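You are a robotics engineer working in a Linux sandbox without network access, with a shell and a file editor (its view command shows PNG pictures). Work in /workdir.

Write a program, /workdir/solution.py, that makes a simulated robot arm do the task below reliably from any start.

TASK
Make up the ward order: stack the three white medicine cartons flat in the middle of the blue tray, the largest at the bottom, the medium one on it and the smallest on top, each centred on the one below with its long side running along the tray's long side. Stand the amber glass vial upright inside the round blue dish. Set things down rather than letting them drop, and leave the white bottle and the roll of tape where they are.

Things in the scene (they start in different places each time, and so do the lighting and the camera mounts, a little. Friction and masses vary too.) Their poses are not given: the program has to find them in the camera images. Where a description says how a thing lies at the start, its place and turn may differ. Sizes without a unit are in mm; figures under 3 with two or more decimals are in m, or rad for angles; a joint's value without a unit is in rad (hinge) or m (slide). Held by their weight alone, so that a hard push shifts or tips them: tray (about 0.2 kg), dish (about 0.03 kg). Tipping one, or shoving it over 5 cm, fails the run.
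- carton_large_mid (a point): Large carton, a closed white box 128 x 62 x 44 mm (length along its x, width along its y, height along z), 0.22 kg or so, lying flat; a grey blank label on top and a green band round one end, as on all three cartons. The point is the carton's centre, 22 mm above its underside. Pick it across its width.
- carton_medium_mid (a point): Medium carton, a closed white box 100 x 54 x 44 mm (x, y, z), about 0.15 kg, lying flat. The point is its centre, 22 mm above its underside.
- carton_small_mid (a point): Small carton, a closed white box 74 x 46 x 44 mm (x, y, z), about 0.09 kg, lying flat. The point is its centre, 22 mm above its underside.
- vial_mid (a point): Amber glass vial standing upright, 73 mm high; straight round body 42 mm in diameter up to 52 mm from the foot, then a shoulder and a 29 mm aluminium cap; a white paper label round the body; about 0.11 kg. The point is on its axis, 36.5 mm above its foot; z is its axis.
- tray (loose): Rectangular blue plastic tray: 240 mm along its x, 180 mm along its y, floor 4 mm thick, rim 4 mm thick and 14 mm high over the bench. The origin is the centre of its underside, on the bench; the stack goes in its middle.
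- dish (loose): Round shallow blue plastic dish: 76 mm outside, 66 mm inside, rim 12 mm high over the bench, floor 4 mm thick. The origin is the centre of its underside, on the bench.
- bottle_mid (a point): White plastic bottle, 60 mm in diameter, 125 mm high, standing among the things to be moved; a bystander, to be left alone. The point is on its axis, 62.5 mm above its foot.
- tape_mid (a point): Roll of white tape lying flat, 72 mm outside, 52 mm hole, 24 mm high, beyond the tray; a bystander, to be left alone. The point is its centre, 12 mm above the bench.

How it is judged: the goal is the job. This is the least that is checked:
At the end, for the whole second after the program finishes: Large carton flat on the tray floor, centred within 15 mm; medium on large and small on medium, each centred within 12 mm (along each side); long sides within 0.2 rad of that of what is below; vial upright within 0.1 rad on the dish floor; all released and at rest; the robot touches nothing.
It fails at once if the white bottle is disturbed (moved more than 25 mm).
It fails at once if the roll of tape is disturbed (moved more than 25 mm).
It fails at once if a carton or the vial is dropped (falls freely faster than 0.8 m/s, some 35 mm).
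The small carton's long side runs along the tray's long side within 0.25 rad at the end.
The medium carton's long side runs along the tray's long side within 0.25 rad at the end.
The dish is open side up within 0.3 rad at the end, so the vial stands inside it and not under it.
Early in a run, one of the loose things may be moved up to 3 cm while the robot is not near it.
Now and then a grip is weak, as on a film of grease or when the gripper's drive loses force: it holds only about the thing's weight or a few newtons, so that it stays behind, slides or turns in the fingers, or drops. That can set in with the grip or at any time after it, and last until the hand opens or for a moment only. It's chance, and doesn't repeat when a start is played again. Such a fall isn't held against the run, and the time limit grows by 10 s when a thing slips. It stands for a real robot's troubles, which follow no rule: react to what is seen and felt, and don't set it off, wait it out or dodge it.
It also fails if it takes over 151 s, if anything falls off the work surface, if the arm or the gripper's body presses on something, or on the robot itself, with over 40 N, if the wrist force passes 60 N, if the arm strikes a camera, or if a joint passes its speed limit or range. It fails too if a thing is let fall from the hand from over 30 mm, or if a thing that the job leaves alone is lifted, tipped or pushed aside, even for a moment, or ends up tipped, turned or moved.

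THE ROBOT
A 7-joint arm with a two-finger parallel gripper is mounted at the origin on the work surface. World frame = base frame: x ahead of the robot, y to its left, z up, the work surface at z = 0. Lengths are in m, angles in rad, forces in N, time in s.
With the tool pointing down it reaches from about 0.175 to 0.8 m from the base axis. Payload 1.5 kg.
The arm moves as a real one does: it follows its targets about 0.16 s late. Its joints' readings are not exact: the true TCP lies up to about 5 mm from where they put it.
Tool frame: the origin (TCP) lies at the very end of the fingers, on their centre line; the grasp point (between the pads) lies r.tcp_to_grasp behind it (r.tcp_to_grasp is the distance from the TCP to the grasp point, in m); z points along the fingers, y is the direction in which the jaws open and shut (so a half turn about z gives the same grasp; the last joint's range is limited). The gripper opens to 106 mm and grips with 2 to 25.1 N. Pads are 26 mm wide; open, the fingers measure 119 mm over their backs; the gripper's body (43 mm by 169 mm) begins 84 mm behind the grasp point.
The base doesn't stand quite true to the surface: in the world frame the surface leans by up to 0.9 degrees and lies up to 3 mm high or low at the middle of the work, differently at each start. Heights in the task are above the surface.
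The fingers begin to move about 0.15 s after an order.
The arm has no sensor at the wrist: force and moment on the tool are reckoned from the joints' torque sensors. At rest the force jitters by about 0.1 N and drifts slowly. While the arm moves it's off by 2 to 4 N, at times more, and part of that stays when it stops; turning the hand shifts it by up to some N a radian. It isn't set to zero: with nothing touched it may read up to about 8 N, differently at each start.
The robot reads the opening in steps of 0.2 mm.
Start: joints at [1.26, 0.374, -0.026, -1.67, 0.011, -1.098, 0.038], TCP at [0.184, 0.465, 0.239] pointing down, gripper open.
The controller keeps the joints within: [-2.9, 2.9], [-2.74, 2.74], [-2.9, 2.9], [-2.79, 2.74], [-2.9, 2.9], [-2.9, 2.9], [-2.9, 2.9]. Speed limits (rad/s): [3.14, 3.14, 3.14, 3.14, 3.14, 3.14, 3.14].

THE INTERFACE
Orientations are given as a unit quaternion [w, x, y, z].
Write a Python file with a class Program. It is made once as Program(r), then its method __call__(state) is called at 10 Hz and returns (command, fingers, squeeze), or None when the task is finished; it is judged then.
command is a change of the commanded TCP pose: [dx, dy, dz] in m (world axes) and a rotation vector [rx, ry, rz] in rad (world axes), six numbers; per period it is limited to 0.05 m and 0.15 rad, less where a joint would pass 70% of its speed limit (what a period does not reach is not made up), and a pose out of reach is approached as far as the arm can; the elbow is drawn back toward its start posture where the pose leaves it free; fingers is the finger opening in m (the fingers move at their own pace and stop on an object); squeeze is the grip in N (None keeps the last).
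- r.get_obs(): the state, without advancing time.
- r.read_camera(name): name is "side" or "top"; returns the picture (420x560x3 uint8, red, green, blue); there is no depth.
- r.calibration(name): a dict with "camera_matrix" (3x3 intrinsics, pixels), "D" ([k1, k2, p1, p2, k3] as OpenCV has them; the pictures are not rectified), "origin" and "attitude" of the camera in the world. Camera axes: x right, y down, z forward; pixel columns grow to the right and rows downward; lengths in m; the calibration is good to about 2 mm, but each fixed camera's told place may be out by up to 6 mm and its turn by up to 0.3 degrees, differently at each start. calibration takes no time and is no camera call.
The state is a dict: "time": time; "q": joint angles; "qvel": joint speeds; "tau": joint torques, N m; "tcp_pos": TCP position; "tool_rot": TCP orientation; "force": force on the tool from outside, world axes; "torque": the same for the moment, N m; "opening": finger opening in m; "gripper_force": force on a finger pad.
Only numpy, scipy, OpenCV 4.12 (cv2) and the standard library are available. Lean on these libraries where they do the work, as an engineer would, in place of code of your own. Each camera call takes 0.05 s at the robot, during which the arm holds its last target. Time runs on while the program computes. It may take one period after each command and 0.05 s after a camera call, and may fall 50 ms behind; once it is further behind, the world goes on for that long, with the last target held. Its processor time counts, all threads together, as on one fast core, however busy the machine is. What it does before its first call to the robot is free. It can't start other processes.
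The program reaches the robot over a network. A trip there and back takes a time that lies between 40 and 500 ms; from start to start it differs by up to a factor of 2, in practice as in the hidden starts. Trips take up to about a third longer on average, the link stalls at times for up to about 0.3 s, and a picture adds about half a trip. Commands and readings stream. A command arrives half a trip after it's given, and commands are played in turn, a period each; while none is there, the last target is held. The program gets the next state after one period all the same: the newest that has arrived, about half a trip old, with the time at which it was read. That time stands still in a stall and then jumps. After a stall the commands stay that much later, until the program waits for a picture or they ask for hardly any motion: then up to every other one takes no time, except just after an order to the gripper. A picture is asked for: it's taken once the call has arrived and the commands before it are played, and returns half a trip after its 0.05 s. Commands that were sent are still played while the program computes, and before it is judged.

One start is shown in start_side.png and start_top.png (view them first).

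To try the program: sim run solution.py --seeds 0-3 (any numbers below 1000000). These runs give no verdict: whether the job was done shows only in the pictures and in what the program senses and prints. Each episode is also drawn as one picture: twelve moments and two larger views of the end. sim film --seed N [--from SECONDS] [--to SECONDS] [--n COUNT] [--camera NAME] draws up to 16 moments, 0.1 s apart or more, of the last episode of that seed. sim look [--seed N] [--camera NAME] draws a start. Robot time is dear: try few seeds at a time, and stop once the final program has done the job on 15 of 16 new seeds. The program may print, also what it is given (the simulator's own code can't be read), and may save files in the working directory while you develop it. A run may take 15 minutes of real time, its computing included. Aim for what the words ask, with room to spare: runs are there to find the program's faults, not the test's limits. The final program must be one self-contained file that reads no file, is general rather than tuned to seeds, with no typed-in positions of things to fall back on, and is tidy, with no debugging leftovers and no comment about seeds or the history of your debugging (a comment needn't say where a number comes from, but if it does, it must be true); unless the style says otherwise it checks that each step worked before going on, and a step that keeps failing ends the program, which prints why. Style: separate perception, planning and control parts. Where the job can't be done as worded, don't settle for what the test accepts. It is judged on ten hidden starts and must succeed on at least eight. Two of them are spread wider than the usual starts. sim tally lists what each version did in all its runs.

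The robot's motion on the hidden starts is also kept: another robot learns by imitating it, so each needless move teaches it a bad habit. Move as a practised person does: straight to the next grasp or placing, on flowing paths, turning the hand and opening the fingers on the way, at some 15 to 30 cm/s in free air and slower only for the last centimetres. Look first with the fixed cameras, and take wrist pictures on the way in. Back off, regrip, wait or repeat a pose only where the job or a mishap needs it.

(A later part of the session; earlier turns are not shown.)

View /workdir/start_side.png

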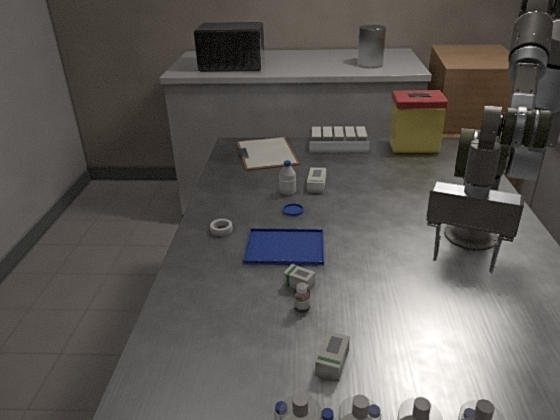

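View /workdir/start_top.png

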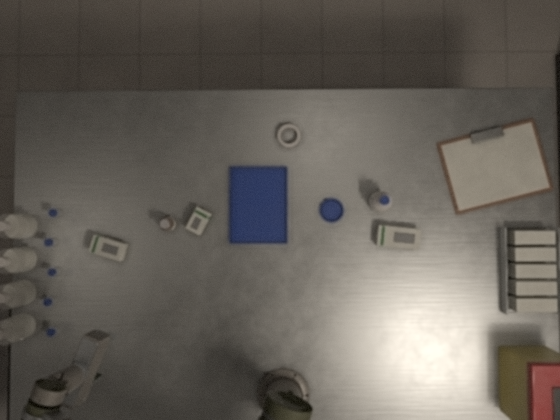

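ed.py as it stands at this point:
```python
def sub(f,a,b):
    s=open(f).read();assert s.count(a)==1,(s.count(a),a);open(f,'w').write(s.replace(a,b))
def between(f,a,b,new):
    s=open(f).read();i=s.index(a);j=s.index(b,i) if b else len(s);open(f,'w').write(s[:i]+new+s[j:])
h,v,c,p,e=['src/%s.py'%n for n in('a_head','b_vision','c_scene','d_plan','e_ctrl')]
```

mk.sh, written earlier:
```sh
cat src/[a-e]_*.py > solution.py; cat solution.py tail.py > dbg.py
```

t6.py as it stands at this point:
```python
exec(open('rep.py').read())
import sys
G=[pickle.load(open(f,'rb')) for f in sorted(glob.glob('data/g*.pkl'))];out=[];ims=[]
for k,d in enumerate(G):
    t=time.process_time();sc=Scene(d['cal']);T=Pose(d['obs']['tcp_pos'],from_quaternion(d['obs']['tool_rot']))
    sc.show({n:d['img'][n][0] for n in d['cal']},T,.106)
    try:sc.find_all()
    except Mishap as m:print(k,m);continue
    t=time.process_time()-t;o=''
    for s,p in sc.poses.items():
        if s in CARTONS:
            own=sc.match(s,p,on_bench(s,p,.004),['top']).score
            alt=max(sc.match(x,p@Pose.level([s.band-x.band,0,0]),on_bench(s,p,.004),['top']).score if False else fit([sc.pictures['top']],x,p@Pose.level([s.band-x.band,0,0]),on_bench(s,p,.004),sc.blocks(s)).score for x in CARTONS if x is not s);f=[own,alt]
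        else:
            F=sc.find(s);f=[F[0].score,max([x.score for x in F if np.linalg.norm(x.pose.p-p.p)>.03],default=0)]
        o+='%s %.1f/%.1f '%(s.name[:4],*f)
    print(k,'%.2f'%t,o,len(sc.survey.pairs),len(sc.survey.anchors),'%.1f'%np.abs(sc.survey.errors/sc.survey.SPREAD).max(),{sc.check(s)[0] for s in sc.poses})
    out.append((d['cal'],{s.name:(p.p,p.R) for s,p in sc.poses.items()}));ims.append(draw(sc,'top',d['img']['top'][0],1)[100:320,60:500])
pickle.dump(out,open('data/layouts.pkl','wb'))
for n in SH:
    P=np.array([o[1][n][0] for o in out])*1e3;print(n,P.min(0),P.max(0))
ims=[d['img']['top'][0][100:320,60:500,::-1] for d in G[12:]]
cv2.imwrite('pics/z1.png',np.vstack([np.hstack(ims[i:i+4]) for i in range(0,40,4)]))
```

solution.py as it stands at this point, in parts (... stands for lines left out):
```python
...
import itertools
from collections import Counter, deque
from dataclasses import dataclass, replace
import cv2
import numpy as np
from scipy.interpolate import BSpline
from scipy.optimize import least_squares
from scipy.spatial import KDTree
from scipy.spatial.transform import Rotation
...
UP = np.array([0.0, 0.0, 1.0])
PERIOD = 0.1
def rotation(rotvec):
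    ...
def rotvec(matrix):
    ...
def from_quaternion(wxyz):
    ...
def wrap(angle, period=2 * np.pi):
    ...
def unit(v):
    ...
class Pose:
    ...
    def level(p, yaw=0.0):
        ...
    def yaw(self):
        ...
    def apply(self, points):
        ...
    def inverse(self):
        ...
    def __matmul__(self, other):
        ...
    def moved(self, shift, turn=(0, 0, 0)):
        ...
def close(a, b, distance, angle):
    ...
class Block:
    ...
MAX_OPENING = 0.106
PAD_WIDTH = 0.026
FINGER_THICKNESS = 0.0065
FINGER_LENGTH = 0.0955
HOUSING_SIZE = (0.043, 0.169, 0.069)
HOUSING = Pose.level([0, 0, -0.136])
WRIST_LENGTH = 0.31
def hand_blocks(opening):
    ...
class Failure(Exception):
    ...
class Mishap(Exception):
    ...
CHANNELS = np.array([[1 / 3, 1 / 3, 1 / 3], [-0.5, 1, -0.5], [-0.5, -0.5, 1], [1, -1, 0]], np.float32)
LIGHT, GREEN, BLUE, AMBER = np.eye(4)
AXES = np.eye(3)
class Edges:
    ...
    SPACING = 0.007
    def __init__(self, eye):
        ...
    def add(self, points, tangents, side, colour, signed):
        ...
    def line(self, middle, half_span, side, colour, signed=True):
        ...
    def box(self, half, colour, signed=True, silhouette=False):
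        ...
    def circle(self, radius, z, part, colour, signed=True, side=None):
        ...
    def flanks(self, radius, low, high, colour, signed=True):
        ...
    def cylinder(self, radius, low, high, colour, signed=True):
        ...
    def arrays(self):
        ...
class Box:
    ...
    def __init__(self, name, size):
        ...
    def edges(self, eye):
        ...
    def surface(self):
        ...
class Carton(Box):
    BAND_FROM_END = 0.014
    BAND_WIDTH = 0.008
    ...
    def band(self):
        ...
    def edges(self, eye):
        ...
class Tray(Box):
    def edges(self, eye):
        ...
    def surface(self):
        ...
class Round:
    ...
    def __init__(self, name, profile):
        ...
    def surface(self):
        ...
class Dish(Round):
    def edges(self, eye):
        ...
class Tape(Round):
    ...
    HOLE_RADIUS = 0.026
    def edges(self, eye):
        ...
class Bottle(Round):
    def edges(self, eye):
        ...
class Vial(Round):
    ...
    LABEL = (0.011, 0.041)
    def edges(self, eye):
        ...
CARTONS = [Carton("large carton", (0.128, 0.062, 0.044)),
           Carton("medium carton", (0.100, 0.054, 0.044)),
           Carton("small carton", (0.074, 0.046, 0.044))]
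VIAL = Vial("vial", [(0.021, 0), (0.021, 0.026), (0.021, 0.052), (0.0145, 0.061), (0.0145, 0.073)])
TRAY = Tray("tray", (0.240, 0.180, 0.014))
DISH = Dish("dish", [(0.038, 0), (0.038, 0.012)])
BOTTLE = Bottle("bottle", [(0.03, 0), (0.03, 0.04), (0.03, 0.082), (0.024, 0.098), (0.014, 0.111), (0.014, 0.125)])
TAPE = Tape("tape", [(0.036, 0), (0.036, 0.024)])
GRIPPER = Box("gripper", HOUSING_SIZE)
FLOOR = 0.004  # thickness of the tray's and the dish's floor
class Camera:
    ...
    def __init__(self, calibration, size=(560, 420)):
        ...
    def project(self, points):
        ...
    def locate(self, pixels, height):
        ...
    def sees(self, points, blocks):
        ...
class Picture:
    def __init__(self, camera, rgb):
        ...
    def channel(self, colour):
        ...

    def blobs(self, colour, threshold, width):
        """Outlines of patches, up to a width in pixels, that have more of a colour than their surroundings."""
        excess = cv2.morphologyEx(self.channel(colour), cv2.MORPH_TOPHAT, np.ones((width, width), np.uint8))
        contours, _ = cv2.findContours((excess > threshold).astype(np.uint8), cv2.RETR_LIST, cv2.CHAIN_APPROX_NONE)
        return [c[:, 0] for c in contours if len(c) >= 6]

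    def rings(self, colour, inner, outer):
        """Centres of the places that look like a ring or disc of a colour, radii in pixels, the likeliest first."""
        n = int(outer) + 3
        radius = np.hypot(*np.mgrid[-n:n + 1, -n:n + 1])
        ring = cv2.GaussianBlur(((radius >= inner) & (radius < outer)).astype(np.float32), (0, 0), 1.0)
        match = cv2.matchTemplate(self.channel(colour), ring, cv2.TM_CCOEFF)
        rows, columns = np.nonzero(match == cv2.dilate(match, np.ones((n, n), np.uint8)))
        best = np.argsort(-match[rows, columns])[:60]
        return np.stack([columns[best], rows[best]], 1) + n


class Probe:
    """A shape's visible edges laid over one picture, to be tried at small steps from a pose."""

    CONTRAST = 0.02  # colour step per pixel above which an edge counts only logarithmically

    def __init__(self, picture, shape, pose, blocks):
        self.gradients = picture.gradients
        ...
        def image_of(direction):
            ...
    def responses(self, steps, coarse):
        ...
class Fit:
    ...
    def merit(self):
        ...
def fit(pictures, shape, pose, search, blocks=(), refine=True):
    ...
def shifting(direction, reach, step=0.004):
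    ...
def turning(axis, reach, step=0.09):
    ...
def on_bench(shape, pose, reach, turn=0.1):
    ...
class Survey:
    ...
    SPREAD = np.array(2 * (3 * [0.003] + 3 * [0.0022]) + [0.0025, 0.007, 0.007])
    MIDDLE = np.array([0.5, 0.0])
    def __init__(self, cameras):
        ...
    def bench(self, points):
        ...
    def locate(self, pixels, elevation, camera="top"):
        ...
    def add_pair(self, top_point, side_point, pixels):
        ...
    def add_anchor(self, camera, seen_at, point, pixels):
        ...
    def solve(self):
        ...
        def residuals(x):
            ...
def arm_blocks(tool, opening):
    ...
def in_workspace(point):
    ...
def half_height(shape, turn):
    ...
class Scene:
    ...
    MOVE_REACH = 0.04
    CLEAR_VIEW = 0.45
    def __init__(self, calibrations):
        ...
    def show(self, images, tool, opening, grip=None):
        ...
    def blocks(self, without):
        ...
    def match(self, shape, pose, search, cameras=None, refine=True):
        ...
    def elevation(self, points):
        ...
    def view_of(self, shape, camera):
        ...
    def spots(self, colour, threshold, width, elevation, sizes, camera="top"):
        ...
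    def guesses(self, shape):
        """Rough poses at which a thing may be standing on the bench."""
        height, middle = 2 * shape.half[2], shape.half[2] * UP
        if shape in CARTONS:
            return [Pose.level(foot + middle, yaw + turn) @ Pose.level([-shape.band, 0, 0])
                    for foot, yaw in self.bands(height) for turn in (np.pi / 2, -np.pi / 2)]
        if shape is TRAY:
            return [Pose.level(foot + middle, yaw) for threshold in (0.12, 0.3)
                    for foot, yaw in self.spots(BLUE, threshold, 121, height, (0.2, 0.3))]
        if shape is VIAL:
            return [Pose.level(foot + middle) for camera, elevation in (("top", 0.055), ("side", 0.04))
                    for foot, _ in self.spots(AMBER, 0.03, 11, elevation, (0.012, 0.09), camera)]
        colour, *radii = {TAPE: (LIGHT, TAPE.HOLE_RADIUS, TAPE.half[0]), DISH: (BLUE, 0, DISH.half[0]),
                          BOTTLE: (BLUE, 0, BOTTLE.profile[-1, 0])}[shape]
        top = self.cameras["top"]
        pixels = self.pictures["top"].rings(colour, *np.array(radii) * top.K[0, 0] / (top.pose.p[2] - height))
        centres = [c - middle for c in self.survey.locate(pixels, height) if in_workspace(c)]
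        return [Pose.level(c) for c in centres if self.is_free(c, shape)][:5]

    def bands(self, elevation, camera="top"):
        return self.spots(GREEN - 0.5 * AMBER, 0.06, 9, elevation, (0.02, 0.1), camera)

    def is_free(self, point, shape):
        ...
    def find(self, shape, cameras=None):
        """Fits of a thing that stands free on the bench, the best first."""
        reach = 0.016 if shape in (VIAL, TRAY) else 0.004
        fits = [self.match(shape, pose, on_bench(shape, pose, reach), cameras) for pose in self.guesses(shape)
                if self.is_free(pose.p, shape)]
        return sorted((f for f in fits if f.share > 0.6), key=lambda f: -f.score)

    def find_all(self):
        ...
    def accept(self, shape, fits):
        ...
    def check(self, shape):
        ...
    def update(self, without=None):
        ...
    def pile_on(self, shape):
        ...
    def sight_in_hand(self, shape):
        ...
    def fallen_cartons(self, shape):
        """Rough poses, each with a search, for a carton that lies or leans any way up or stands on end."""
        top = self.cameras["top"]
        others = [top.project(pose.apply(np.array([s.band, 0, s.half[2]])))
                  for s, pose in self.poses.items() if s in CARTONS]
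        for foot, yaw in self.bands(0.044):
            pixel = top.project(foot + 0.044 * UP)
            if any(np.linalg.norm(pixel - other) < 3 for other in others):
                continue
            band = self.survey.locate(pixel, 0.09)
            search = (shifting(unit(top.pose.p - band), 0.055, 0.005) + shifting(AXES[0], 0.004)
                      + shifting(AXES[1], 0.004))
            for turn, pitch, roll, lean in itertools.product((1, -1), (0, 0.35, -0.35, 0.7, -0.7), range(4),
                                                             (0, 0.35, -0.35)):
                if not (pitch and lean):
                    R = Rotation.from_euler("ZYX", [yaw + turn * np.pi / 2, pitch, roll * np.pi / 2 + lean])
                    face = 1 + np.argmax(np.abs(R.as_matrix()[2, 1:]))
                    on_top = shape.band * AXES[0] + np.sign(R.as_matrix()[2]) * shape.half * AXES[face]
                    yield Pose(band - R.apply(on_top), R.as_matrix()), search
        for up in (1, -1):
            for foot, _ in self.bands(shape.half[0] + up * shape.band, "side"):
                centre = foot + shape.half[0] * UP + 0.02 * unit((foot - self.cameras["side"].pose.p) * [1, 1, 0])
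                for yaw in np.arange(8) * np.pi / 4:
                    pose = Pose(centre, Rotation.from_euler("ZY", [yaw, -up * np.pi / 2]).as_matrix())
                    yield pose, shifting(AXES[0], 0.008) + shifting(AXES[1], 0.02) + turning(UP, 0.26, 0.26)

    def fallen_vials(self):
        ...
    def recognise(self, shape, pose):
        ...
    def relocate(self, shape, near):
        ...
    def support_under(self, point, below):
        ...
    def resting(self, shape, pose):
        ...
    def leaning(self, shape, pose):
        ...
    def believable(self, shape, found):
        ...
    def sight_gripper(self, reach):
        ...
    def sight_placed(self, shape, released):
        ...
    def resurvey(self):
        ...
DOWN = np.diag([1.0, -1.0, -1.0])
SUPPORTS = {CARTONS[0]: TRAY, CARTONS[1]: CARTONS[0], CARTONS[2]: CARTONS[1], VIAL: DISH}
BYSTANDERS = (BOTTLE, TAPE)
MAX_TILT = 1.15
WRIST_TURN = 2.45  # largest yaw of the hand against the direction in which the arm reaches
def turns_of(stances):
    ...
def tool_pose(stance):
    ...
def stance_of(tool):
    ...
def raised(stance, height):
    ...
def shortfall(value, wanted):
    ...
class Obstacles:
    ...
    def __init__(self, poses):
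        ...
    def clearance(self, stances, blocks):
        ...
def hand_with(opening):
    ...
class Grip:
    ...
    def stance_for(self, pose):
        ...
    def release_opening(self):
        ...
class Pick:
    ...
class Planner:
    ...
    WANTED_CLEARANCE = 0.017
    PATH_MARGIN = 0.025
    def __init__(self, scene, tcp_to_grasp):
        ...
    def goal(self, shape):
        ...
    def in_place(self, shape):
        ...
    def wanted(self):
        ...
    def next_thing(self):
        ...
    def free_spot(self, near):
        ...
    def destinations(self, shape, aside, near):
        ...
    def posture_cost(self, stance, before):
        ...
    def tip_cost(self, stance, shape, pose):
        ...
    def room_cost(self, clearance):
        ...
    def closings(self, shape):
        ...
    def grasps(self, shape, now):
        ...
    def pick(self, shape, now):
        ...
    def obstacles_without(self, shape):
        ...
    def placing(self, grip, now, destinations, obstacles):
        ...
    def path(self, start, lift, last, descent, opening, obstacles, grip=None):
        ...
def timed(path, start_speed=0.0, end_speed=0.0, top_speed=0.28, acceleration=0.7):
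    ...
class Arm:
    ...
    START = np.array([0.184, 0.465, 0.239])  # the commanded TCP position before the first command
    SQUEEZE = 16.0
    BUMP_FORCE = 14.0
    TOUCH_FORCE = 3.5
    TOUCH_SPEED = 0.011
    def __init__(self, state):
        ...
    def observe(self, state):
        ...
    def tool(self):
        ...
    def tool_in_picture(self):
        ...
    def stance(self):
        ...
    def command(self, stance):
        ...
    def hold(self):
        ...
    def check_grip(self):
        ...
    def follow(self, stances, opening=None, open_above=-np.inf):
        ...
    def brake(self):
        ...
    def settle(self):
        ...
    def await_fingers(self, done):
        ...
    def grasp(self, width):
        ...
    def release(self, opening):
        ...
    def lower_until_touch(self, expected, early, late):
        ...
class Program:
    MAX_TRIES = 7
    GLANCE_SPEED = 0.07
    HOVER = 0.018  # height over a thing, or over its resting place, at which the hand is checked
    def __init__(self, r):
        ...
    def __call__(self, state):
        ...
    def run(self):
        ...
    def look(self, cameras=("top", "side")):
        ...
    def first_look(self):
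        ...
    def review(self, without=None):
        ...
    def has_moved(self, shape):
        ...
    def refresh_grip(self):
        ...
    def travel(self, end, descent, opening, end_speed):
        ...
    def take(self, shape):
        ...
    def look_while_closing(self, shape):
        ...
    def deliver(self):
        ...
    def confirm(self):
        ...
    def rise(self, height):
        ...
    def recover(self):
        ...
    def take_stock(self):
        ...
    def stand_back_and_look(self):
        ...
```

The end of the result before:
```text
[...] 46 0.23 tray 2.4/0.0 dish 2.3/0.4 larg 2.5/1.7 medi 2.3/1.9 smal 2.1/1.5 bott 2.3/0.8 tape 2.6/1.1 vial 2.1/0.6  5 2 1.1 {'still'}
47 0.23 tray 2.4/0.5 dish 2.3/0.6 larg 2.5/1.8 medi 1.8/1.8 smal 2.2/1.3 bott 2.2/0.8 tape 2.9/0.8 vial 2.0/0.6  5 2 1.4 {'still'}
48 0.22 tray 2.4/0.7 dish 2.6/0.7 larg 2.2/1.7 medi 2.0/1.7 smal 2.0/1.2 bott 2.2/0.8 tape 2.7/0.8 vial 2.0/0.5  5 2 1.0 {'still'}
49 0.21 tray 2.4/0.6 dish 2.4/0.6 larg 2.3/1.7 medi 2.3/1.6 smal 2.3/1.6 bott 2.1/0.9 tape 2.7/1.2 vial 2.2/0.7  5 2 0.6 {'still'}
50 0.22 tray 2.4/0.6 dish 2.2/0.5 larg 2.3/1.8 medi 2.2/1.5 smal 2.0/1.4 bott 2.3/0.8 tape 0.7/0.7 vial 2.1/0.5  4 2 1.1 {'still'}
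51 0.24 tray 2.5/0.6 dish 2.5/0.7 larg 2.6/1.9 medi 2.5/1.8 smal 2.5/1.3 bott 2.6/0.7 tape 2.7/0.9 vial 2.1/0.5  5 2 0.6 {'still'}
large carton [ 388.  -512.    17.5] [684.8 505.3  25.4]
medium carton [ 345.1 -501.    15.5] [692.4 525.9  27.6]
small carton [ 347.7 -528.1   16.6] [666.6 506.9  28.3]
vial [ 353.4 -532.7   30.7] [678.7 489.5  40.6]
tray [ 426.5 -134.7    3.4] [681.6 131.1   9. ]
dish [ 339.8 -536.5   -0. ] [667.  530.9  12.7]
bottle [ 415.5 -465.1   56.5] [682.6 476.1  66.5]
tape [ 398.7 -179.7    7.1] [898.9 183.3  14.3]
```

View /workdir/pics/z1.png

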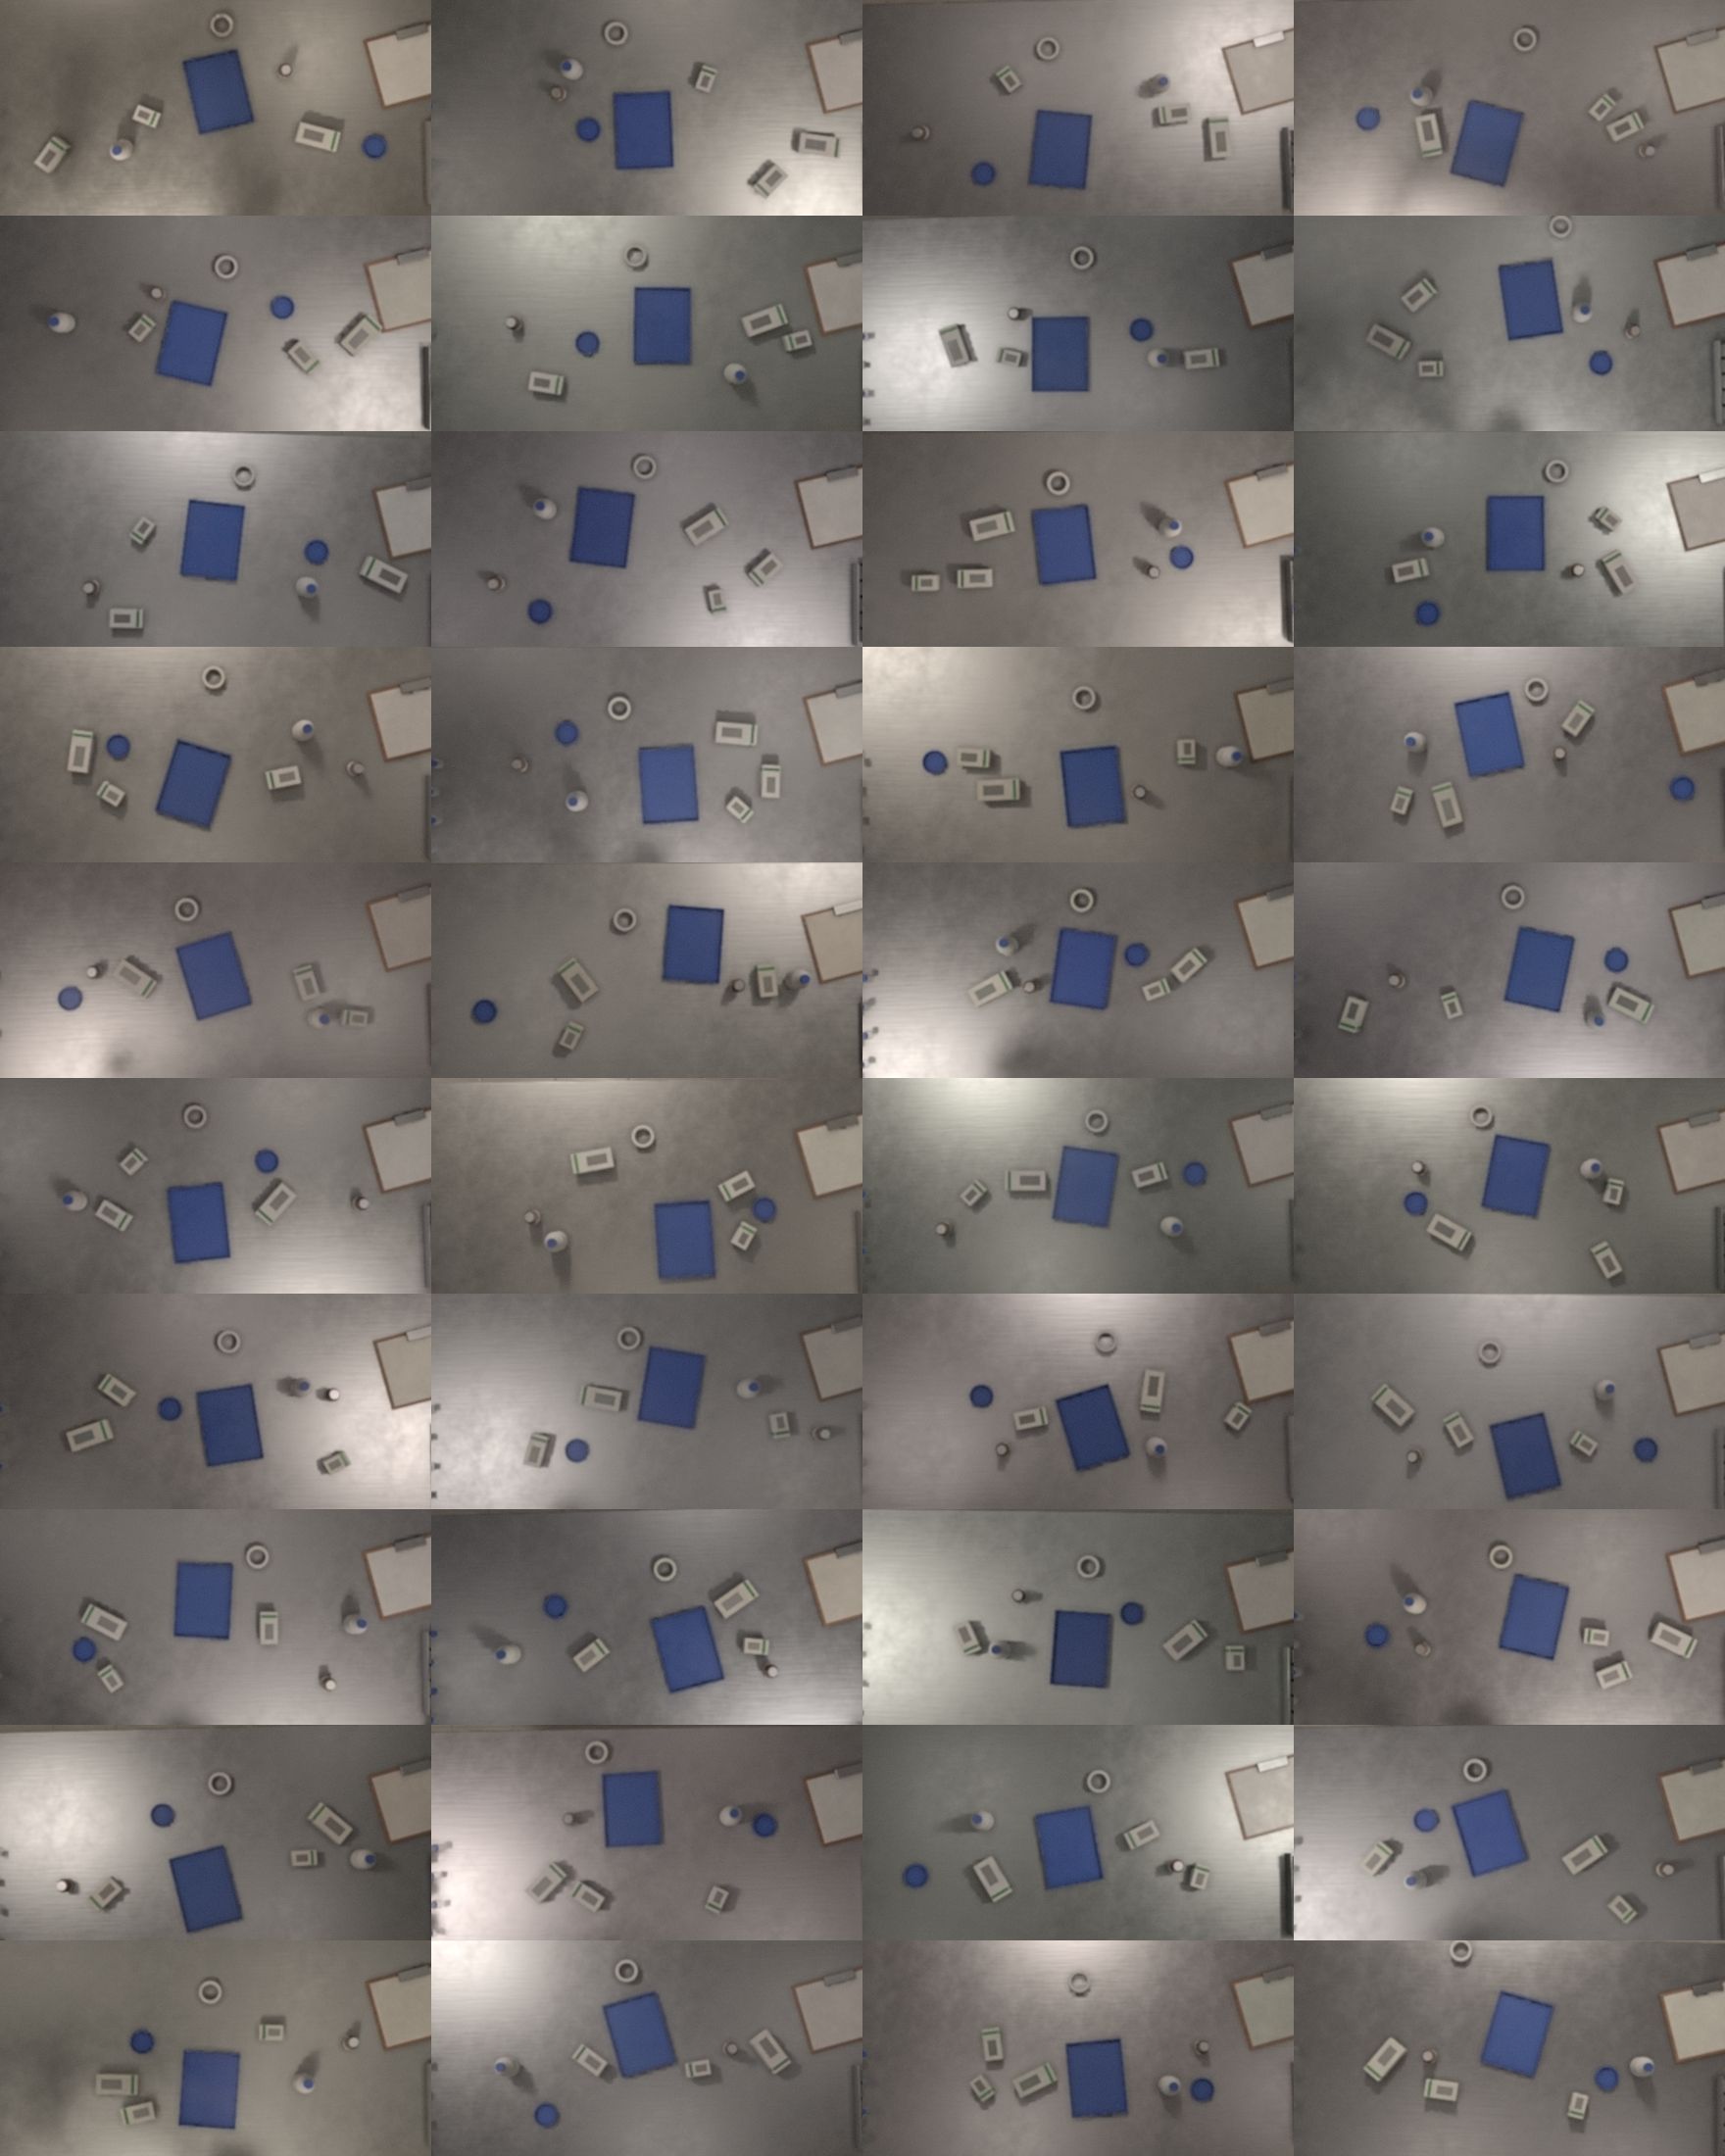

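```bash
cd /workdir; python3 - <<'E'
from ed import *
between(v,'    def rings(','class Probe','''    def circles(self, colour, radius):
        """Centres of round outlines in a colour of about a radius in pixels, the clearest first."""
        channel = self.channel(colour)
        grey = np.clip(128 + 100 * (channel - channel.mean()), 0, 255).astype(np.uint8)
        found = cv2.HoughCircles(grey, cv2.HOUGH_GRADIENT, 1, 8, param1=20, param2=1.2 * radius,
                                 minRadius=int(0.7 * radius), maxRadius=int(1.15 * radius) + 1)
        return np.empty((0, 2)) if found is None else found[0, :, :2] - 0.5


''')
between(c,'        colour, *radii =','    def bands','''        top = self.cameras["top"]
        radius = shape.profile[-1, 0] * top.K[0, 0] / (top.pose.p[2] - height)
        pixels = self.pictures["top"].circles(LIGHT if shape is TAPE else BLUE, radius)
        centres = (c - middle for c in self.survey.locate(pixels, height))
        return [Pose.level(c) for c in itertools.islice((c for c in centres if in_workspace(c)
                                                         and self.is_free(c, shape)), 10)]

''')
sub(c,'0.016 if shape in (VIAL, TRAY) else 0.004','0.016 if shape in (VIAL, TRAY) else 0.004 if shape in CARTONS else 0.008')
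sub('t6.py',"        o+='%s %.1f/%.1f '%(s.name[:4],*f)","""        o+='%s %.1f/%.1f '%(s.name[:4],*f)
        if s in(DISH,TAPE,BOTTLE):o+='#%d '%np.argmax([np.linalg.norm(g.p-p.p)<.012 for g in sc.guesses(s)])""")
E
sh mk.sh; python3 t6.py | cut -c1-175
```

```text
0 0.26 tray 2.5/0.6 dish 2.5/0.0 #0 larg 2.1/1.7 medi 2.2/1.7 smal 2.1/1.4 bott 2.3/0.7 #0 tape 2.5/0.0 #0 vial 2.2/0.7  5 2 1.4 {'still'}
1 0.22 tray 2.5/0.7 dish 2.4/0.0 #0 larg 1.9/1.7 medi 2.2/1.5 smal 2.2/1.6 bott 2.1/0.8 #0 tape 2.6/0.0 #0 vial 2.1/0.6  5 2 1.6 {'still'}
2 0.24 tray 2.2/0.5 dish 2.4/0.0 #0 larg 2.0/2.0 medi 2.5/2.0 smal 2.2/1.6 bott 1.9/0.8 #2 tape 2.2/0.0 #0 vial 1.7/0.6  5 2 1.6 {'moved', 'still'}
3 0.21 tray 2.4/0.6 dish 2.3/0.0 #0 larg 2.2/1.5 medi 2.3/1.5 smal 2.4/1.7 bott 1.7/0.8 #0 tape 2.7/0.3 #0 vial 1.9/0.8  5 2 1.0 {'still'}
4 0.24 tray 2.4/0.5 dish 2.4/0.0 #0 larg 2.5/1.8 medi 2.4/1.7 smal 1.8/1.3 bott 2.6/0.7 #0 tape 2.8/0.0 #0 vial 2.1/0.8  5 2 1.5 {'still'}
5 0.25 tray 2.5/0.5 dish 2.4/0.0 #0 larg 2.6/1.9 medi 2.3/1.7 smal 2.3/1.7 bott 2.4/0.9 #0 tape 2.6/0.6 #0 vial 1.9/0.5  5 2 0.7 {'still'}
6 0.34 tray 2.4/0.2 dish 2.4/0.0 #0 larg 1.9/1.5 medi 1.9/1.4 smal 1.9/1.2 bott 1.8/0.7 #0 tape 2.6/0.0 #0 vial 2.1/0.5  5 2 0.9 {'still'}
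7 0.36 tray 2.5/0.6 dish 2.5/0.0 #0 larg 2.4/1.8 medi 2.4/1.6 smal 2.6/1.7 bott 2.1/0.8 #0 tape 2.7/0.0 #0 vial 2.0/0.6  5 2 1.4 {'still'}
8 0.33 tray 2.4/0.4 dish 2.3/0.0 #0 larg 2.3/1.7 medi 2.2/1.7 smal 2.3/1.6 bott 1.9/0.8 #0 tape 2.6/0.2 #0 vial 1.9/0.9  5 2 0.6 {'still'}
9 0.39 tray 2.4/0.5 dish 2.3/0.0 #0 larg 2.0/1.7 medi 2.4/1.6 smal 1.8/1.3 bott 2.2/0.7 #0 tape 2.7/0.4 #0 vial 2.1/0.6  5 2 1.6 {'still'}
10 0.21 tray 2.2/0.4 dish 2.1/0.0 #0 larg 2.1/1.5 medi 2.4/1.8 smal 2.3/1.4 bott 1.8/0.8 #0 tape 2.4/0.8 #0 vial 2.0/0.6  5 2 1.0 {'still'}
11 0.22 tray 2.5/0.5 dish 2.5/0.0 #0 larg 2.4/1.5 medi 2.4/1.9 smal 2.1/1.4 bott 1.7/0.8 #6 tape 2.7/0.0 #0 vial 2.1/0.5  5 2 1.6 {'still'}
12 0.23 tray 2.5/0.8 dish 2.4/0.0 #0 larg 2.5/1.8 medi 2.4/1.8 smal 2.7/1.9 bott 2.3/0.8 #2 tape 2.7/0.0 #0 vial 2.2/1.0  5 2 1.3 {'still'}
13 0.22 tray 2.7/0.7 dish 2.5/0.0 #0 larg 2.2/1.5 medi 2.1/1.7 smal 2.4/1.4 bott 2.2/0.8 #3 tape 2.7/0.4 #0 vial 2.0/0.7  5 2 0.7 {'still'}
14 0.20 tray 2.1/0.0 dish 2.1/0.0 #0 larg 1.9/1.6 medi 1.9/1.7 smal 2.1/1.3 bott 1.9/0.8 #0 tape 2.5/0.0 #0 vial 1.4/0.0  5 1 1.0 {'still'}
15 0.22 tray 2.4/0.0 dish 2.3/0.0 #0 larg 2.4/1.8 medi 2.4/1.8 smal 2.2/1.1 bott 2.1/0.8 #0 tape 2.3/0.0 #0 vial 1.9/0.7  5 2 1.1 {'still'}
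16 0.22 tray 2.6/0.5 dish 2.5/0.0 #0 larg 2.0/1.5 medi 1.9/1.4 smal 2.4/1.6 bott 2.6/1.0 #3 tape 2.7/0.7 #0 vial 1.9/0.5  5 2 0.9 {'still'}
17 0.21 tray 2.6/0.7 dish 2.5/0.0 #0 larg 2.5/1.9 medi 2.4/1.8 smal 2.6/1.7 bott 2.4/0.8 #0 tape 2.1/0.4 #1 vial 2.1/0.4  5 2 1.5 {'still'}
18 0.21 tray 2.2/0.8 dish 2.3/0.0 #0 larg 2.4/1.7 medi 2.3/1.8 smal 2.0/1.6 bott 2.3/0.8 #1 tape 2.8/0.0 #0 vial 2.2/0.6  5 2 0.7 {'still'}
19 0.21 tray 2.6/0.5 dish 2.5/0.0 #0 larg 2.2/1.8 medi 2.4/1.9 smal 2.4/1.5 bott 2.2/0.8 #0 tape 2.4/0.5 #0 vial 2.0/0.6  5 2 1.0 {'still'}
20 0.21 tray 2.6/0.6 dish 2.5/0.0 #0 larg 2.6/1.9 medi 2.2/1.7 smal 2.2/1.3 bott 2.4/0.8 #0 tape 2.2/0.0 #0 vial 2.1/0.6  5 2 1.0 {'still'}
21 0.22 tray 2.7/0.5 dish 2.4/0.0 #0 larg 2.2/1.7 medi 2.1/1.8 smal 2.0/1.5 bott 1.8/1.0 #0 tape 2.6/0.0 #0 vial 2.0/0.5  5 2 1.3 {'still'}
22 0.22 tray 2.7/0.5 dish 2.5/0.0 #0 larg 2.5/1.8 medi 2.6/2.1 smal 2.5/1.6 bott 1.9/1.0 #0 tape 2.8/0.0 #0 vial 2.2/0.7  5 2 1.0 {'still'}
23 0.22 tray 2.6/0.0 dish 2.6/0.0 #0 larg 1.9/1.7 medi 2.6/1.9 smal 2.0/1.3 bott 2.2/0.9 #0 tape 2.5/0.0 #0 vial 2.3/0.8  5 1 2.2 {'still'}
24 0.23 tray 2.6/0.6 dish 2.5/0.0 #0 larg 2.2/1.6 medi 2.5/1.8 smal 2.4/1.6 bott 2.2/1.0 #0 tape 2.5/0.5 #0 vial 2.0/0.9  5 2 1.0 {'still'}
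25 0.21 tray 2.5/0.6 dish 2.4/0.0 #0 larg 2.3/1.5 medi 2.1/1.7 smal 2.2/1.5 bott 1.8/0.8 #2 tape 2.8/0.0 #0 vial 1.7/0.5  5 2 0.8 {'still'}
26 0.21 tray 2.6/0.5 dish 2.4/0.0 #0 larg 2.2/1.8 medi 2.1/1.7 smal 2.3/1.6 bott 2.5/0.9 #3 tape 2.6/0.8 #0 vial 2.3/0.4  5 2 1.2 {'still'}
27 0.22 tray 2.5/0.6 dish 2.5/0.0 #0 larg 2.2/1.6 medi 2.3/1.5 smal 2.3/1.7 bott 1.9/0.7 #5 tape 2.6/0.0 #0 vial 2.1/0.6  5 2 0.4 {'still'}
28 0.22 tray 2.4/0.6 dish 2.2/0.0 #0 larg 1.8/1.6 medi 1.8/1.5 smal 1.7/1.2 bott 2.2/0.8 #2 tape 2.8/0.5 #0 vial 2.2/0.6  5 2 1.0 {'still'}
29 0.22 tray 2.4/0.0 dish 2.2/0.0 #0 larg 2.0/1.3 medi 2.1/1.6 smal 2.0/1.3 bott 1.8/0.7 #5 tape 2.4/0.0 #0 vial 2.1/0.6  5 2 1.6 {'still'}
30 0.22 tray 2.5/0.7 dish 2.4/0.0 #0 larg 2.0/1.8 medi 2.5/1.8 smal 2.4/1.3 bott 1.8/1.0 #4 tape 2.8/0.0 #0 vial 2.1/0.6  5 2 1.0 {'still'}
31 0.22 tray 2.5/0.6 dish 2.5/0.0 #0 larg 2.2/1.6 medi 2.4/1.7 smal 2.3/1.4 bott 2.0/0.7 #3 tape 2.7/0.0 #0 vial 2.0/0.6  5 2 1.5 {'still'}
32 0.20 tray 2.6/0.6 dish 2.6/0.0 #0 larg 2.3/1.9 medi 2.6/1.9 smal 2.4/1.7 bott 2.2/0.9 #1 tape 2.8/0.0 #0 vial 2.0/0.6  5 2 1.3 {'still'}
33 0.21 tray 2.5/0.6 dish 2.5/0.0 #0 larg 2.5/1.7 medi 2.6/1.9 smal 2.6/1.6 bott 2.2/0.8 #0 tape 2.7/0.0 #0 vial 1.9/0.4  5 2 1.3 {'still'}
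34 0.22 tray 2.5/0.6 dish 2.4/0.0 #0 larg 2.2/1.6 medi 2.6/2.0 smal 2.1/1.3 bott 2.5/0.8 #6 tape 2.5/0.0 #0 vial 2.1/0.6  5 2 1.4 {'still'}
35 0.22 tray 2.5/0.6 dish 2.5/0.0 #0 larg 2.5/2.0 medi 2.5/1.9 smal 2.6/1.6 bott 2.4/0.9 #0 tape 2.3/0.0 #0 vial 2.2/0.4  5 2 1.3 {'still'}
36 0.22 tray 2.2/0.0 dish 1.8/0.0 #0 larg 2.6/1.8 medi 2.5/1.9 smal 2.1/1.6 bott 2.0/1.0 #0 tape 2.4/0.0 #0 vial 1.9/1.1  5 2 1.9 {'still'}
37 0.22 tray 2.5/0.0 dish 2.2/0.0 #0 larg 1.9/1.3 medi 1.9/1.6 smal 2.0/1.3 bott 2.3/0.6 #0 tape 2.6/0.6 #0 vial 1.9/0.7  5 2 1.2 {'still'}
38 0.20 tray 2.6/0.7 dish 2.4/0.0 #0 larg 2.3/2.0 medi 2.4/1.8 smal 2.4/1.5 bott 2.3/0.7 #3 tape 2.2/0.0 #0 vial 2.3/0.5  5 2 1.0 {'still'}
39 0.22 tray 2.5/0.0 dish 2.5/0.0 #0 larg 2.3/1.6 medi 2.3/1.4 smal 2.3/1.4 bott 1.9/0.7 #1 tape 2.2/0.9 #0 vial 2.1/0.6  5 2 1.1 {'still'}
40 0.21 tray 2.6/0.6 dish 2.5/0.0 #0 larg 2.6/1.9 medi 2.3/1.9 smal 2.3/1.5 bott 2.3/0.7 #0 tape 2.8/0.0 #0 vial 2.1/0.5  5 2 0.8 {'still'}
41 0.21 tray 2.5/0.5 dish 2.3/0.0 #0 larg 2.5/1.6 medi 2.5/1.9 smal 2.4/1.6 bott 2.0/0.7 #2 tape 2.9/1.0 #0 vial 2.2/0.5  5 2 0.9 {'still'}
42 0.23 tray 2.3/0.7 dish 2.3/0.0 #0 larg 2.4/1.7 medi 2.0/1.8 smal 2.3/1.6 bott 1.9/0.9 #8 tape 2.6/0.0 #0 vial 2.4/0.5  5 2 1.1 {'still'}
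43 0.21 tray 2.6/0.7 dish 2.5/0.0 #0 larg 2.4/1.7 medi 2.4/1.8 smal 2.3/1.6 bott 2.2/0.8 #2 tape 2.9/0.0 #0 vial 1.6/0.5  5 2 1.1 {'still'}
44 0.22 tray 2.4/0.6 dish 2.3/0.0 #0 larg 2.4/1.9 medi 2.0/1.6 smal 2.3/1.3 bott 2.5/0.8 #0 tape 2.8/0.0 #0 vial 2.2/0.5  5 2 0.8 {'still'}
45 0.22 tray 2.4/0.7 dish 2.4/0.0 #0 larg 1.9/1.7 medi 2.1/1.5 smal 2.2/1.4 bott 2.5/0.7 #0 tape 2.7/0.0 #0 vial 2.0/0.6  5 2 1.0 {'still'}
46 0.21 tray 2.4/0.0 dish 2.3/0.0 #0 larg 2.5/1.7 medi 2.3/1.9 smal 2.1/1.5 bott 2.3/1.0 #2 tape 2.6/1.3 #0 vial 2.1/0.6  5 2 1.1 {'still'}
47 0.22 tray 2.4/0.5 dish 2.3/0.0 #0 larg 2.5/1.8 medi 1.8/1.8 smal 2.2/1.3 bott 2.2/0.8 #2 tape 2.9/0.7 #0 vial 2.0/0.6  5 2 1.4 {'still'}
48 0.21 tray 2.4/0.7 dish 2.6/0.0 #0 larg 2.2/1.7 medi 2.0/1.7 smal 2.0/1.2 bott 2.2/0.8 #1 tape 2.7/0.0 #0 vial 2.0/0.5  5 2 1.0 {'still'}
49 0.21 tray 2.4/0.6 dish 2.4/0.0 #0 larg 2.3/1.7 medi 2.3/1.6 smal 2.3/1.6 bott 2.1/0.9 #2 tape 2.7/0.0 #0 vial 2.2/0.7  5 2 0.6 {'still'}
50 0.21 tray 2.4/0.6 dish 2.2/0.0 #0 larg 2.3/1.8 medi 2.2/1.5 smal 2.0/1.4 bott 2.3/0.8 #3 tape 2.2/0.0 #0 vial 2.1/0.5  4 2 1.1 {'still'}
51 0.21 tray 2.5/0.6 dish 2.5/0.0 #0 larg 2.6/1.9 medi 2.5/1.8 smal 2.5/1.3 bott 2.6/0.7 #2 tape 2.7/0.0 #0 vial 2.1/0.5  5 2 0.6 {'still'}
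large carton [ 388.  -512.    17.6] [684.8 505.3  25.4]
medium carton [ 345.1 -501.    15.5] [692.4 525.9  27.6]
small carton [ 347.7 -528.1   16.6] [685.9 506.9  28.3]
vial [ 353.4 -532.4   30.8] [678.7 493.   41.2]
tray [ 425.5 -134.7    3.4] [681.6 131.1   9. ]
dish [ 340.  -536.5   -0. ] [666.1 530.6  12.6]
bottle [ 415.3 -465.2   56.6] [682.6 476.2  66.5]
tape [ 741.  -179.8    7. ] [899.1 183.5  14.3]
```

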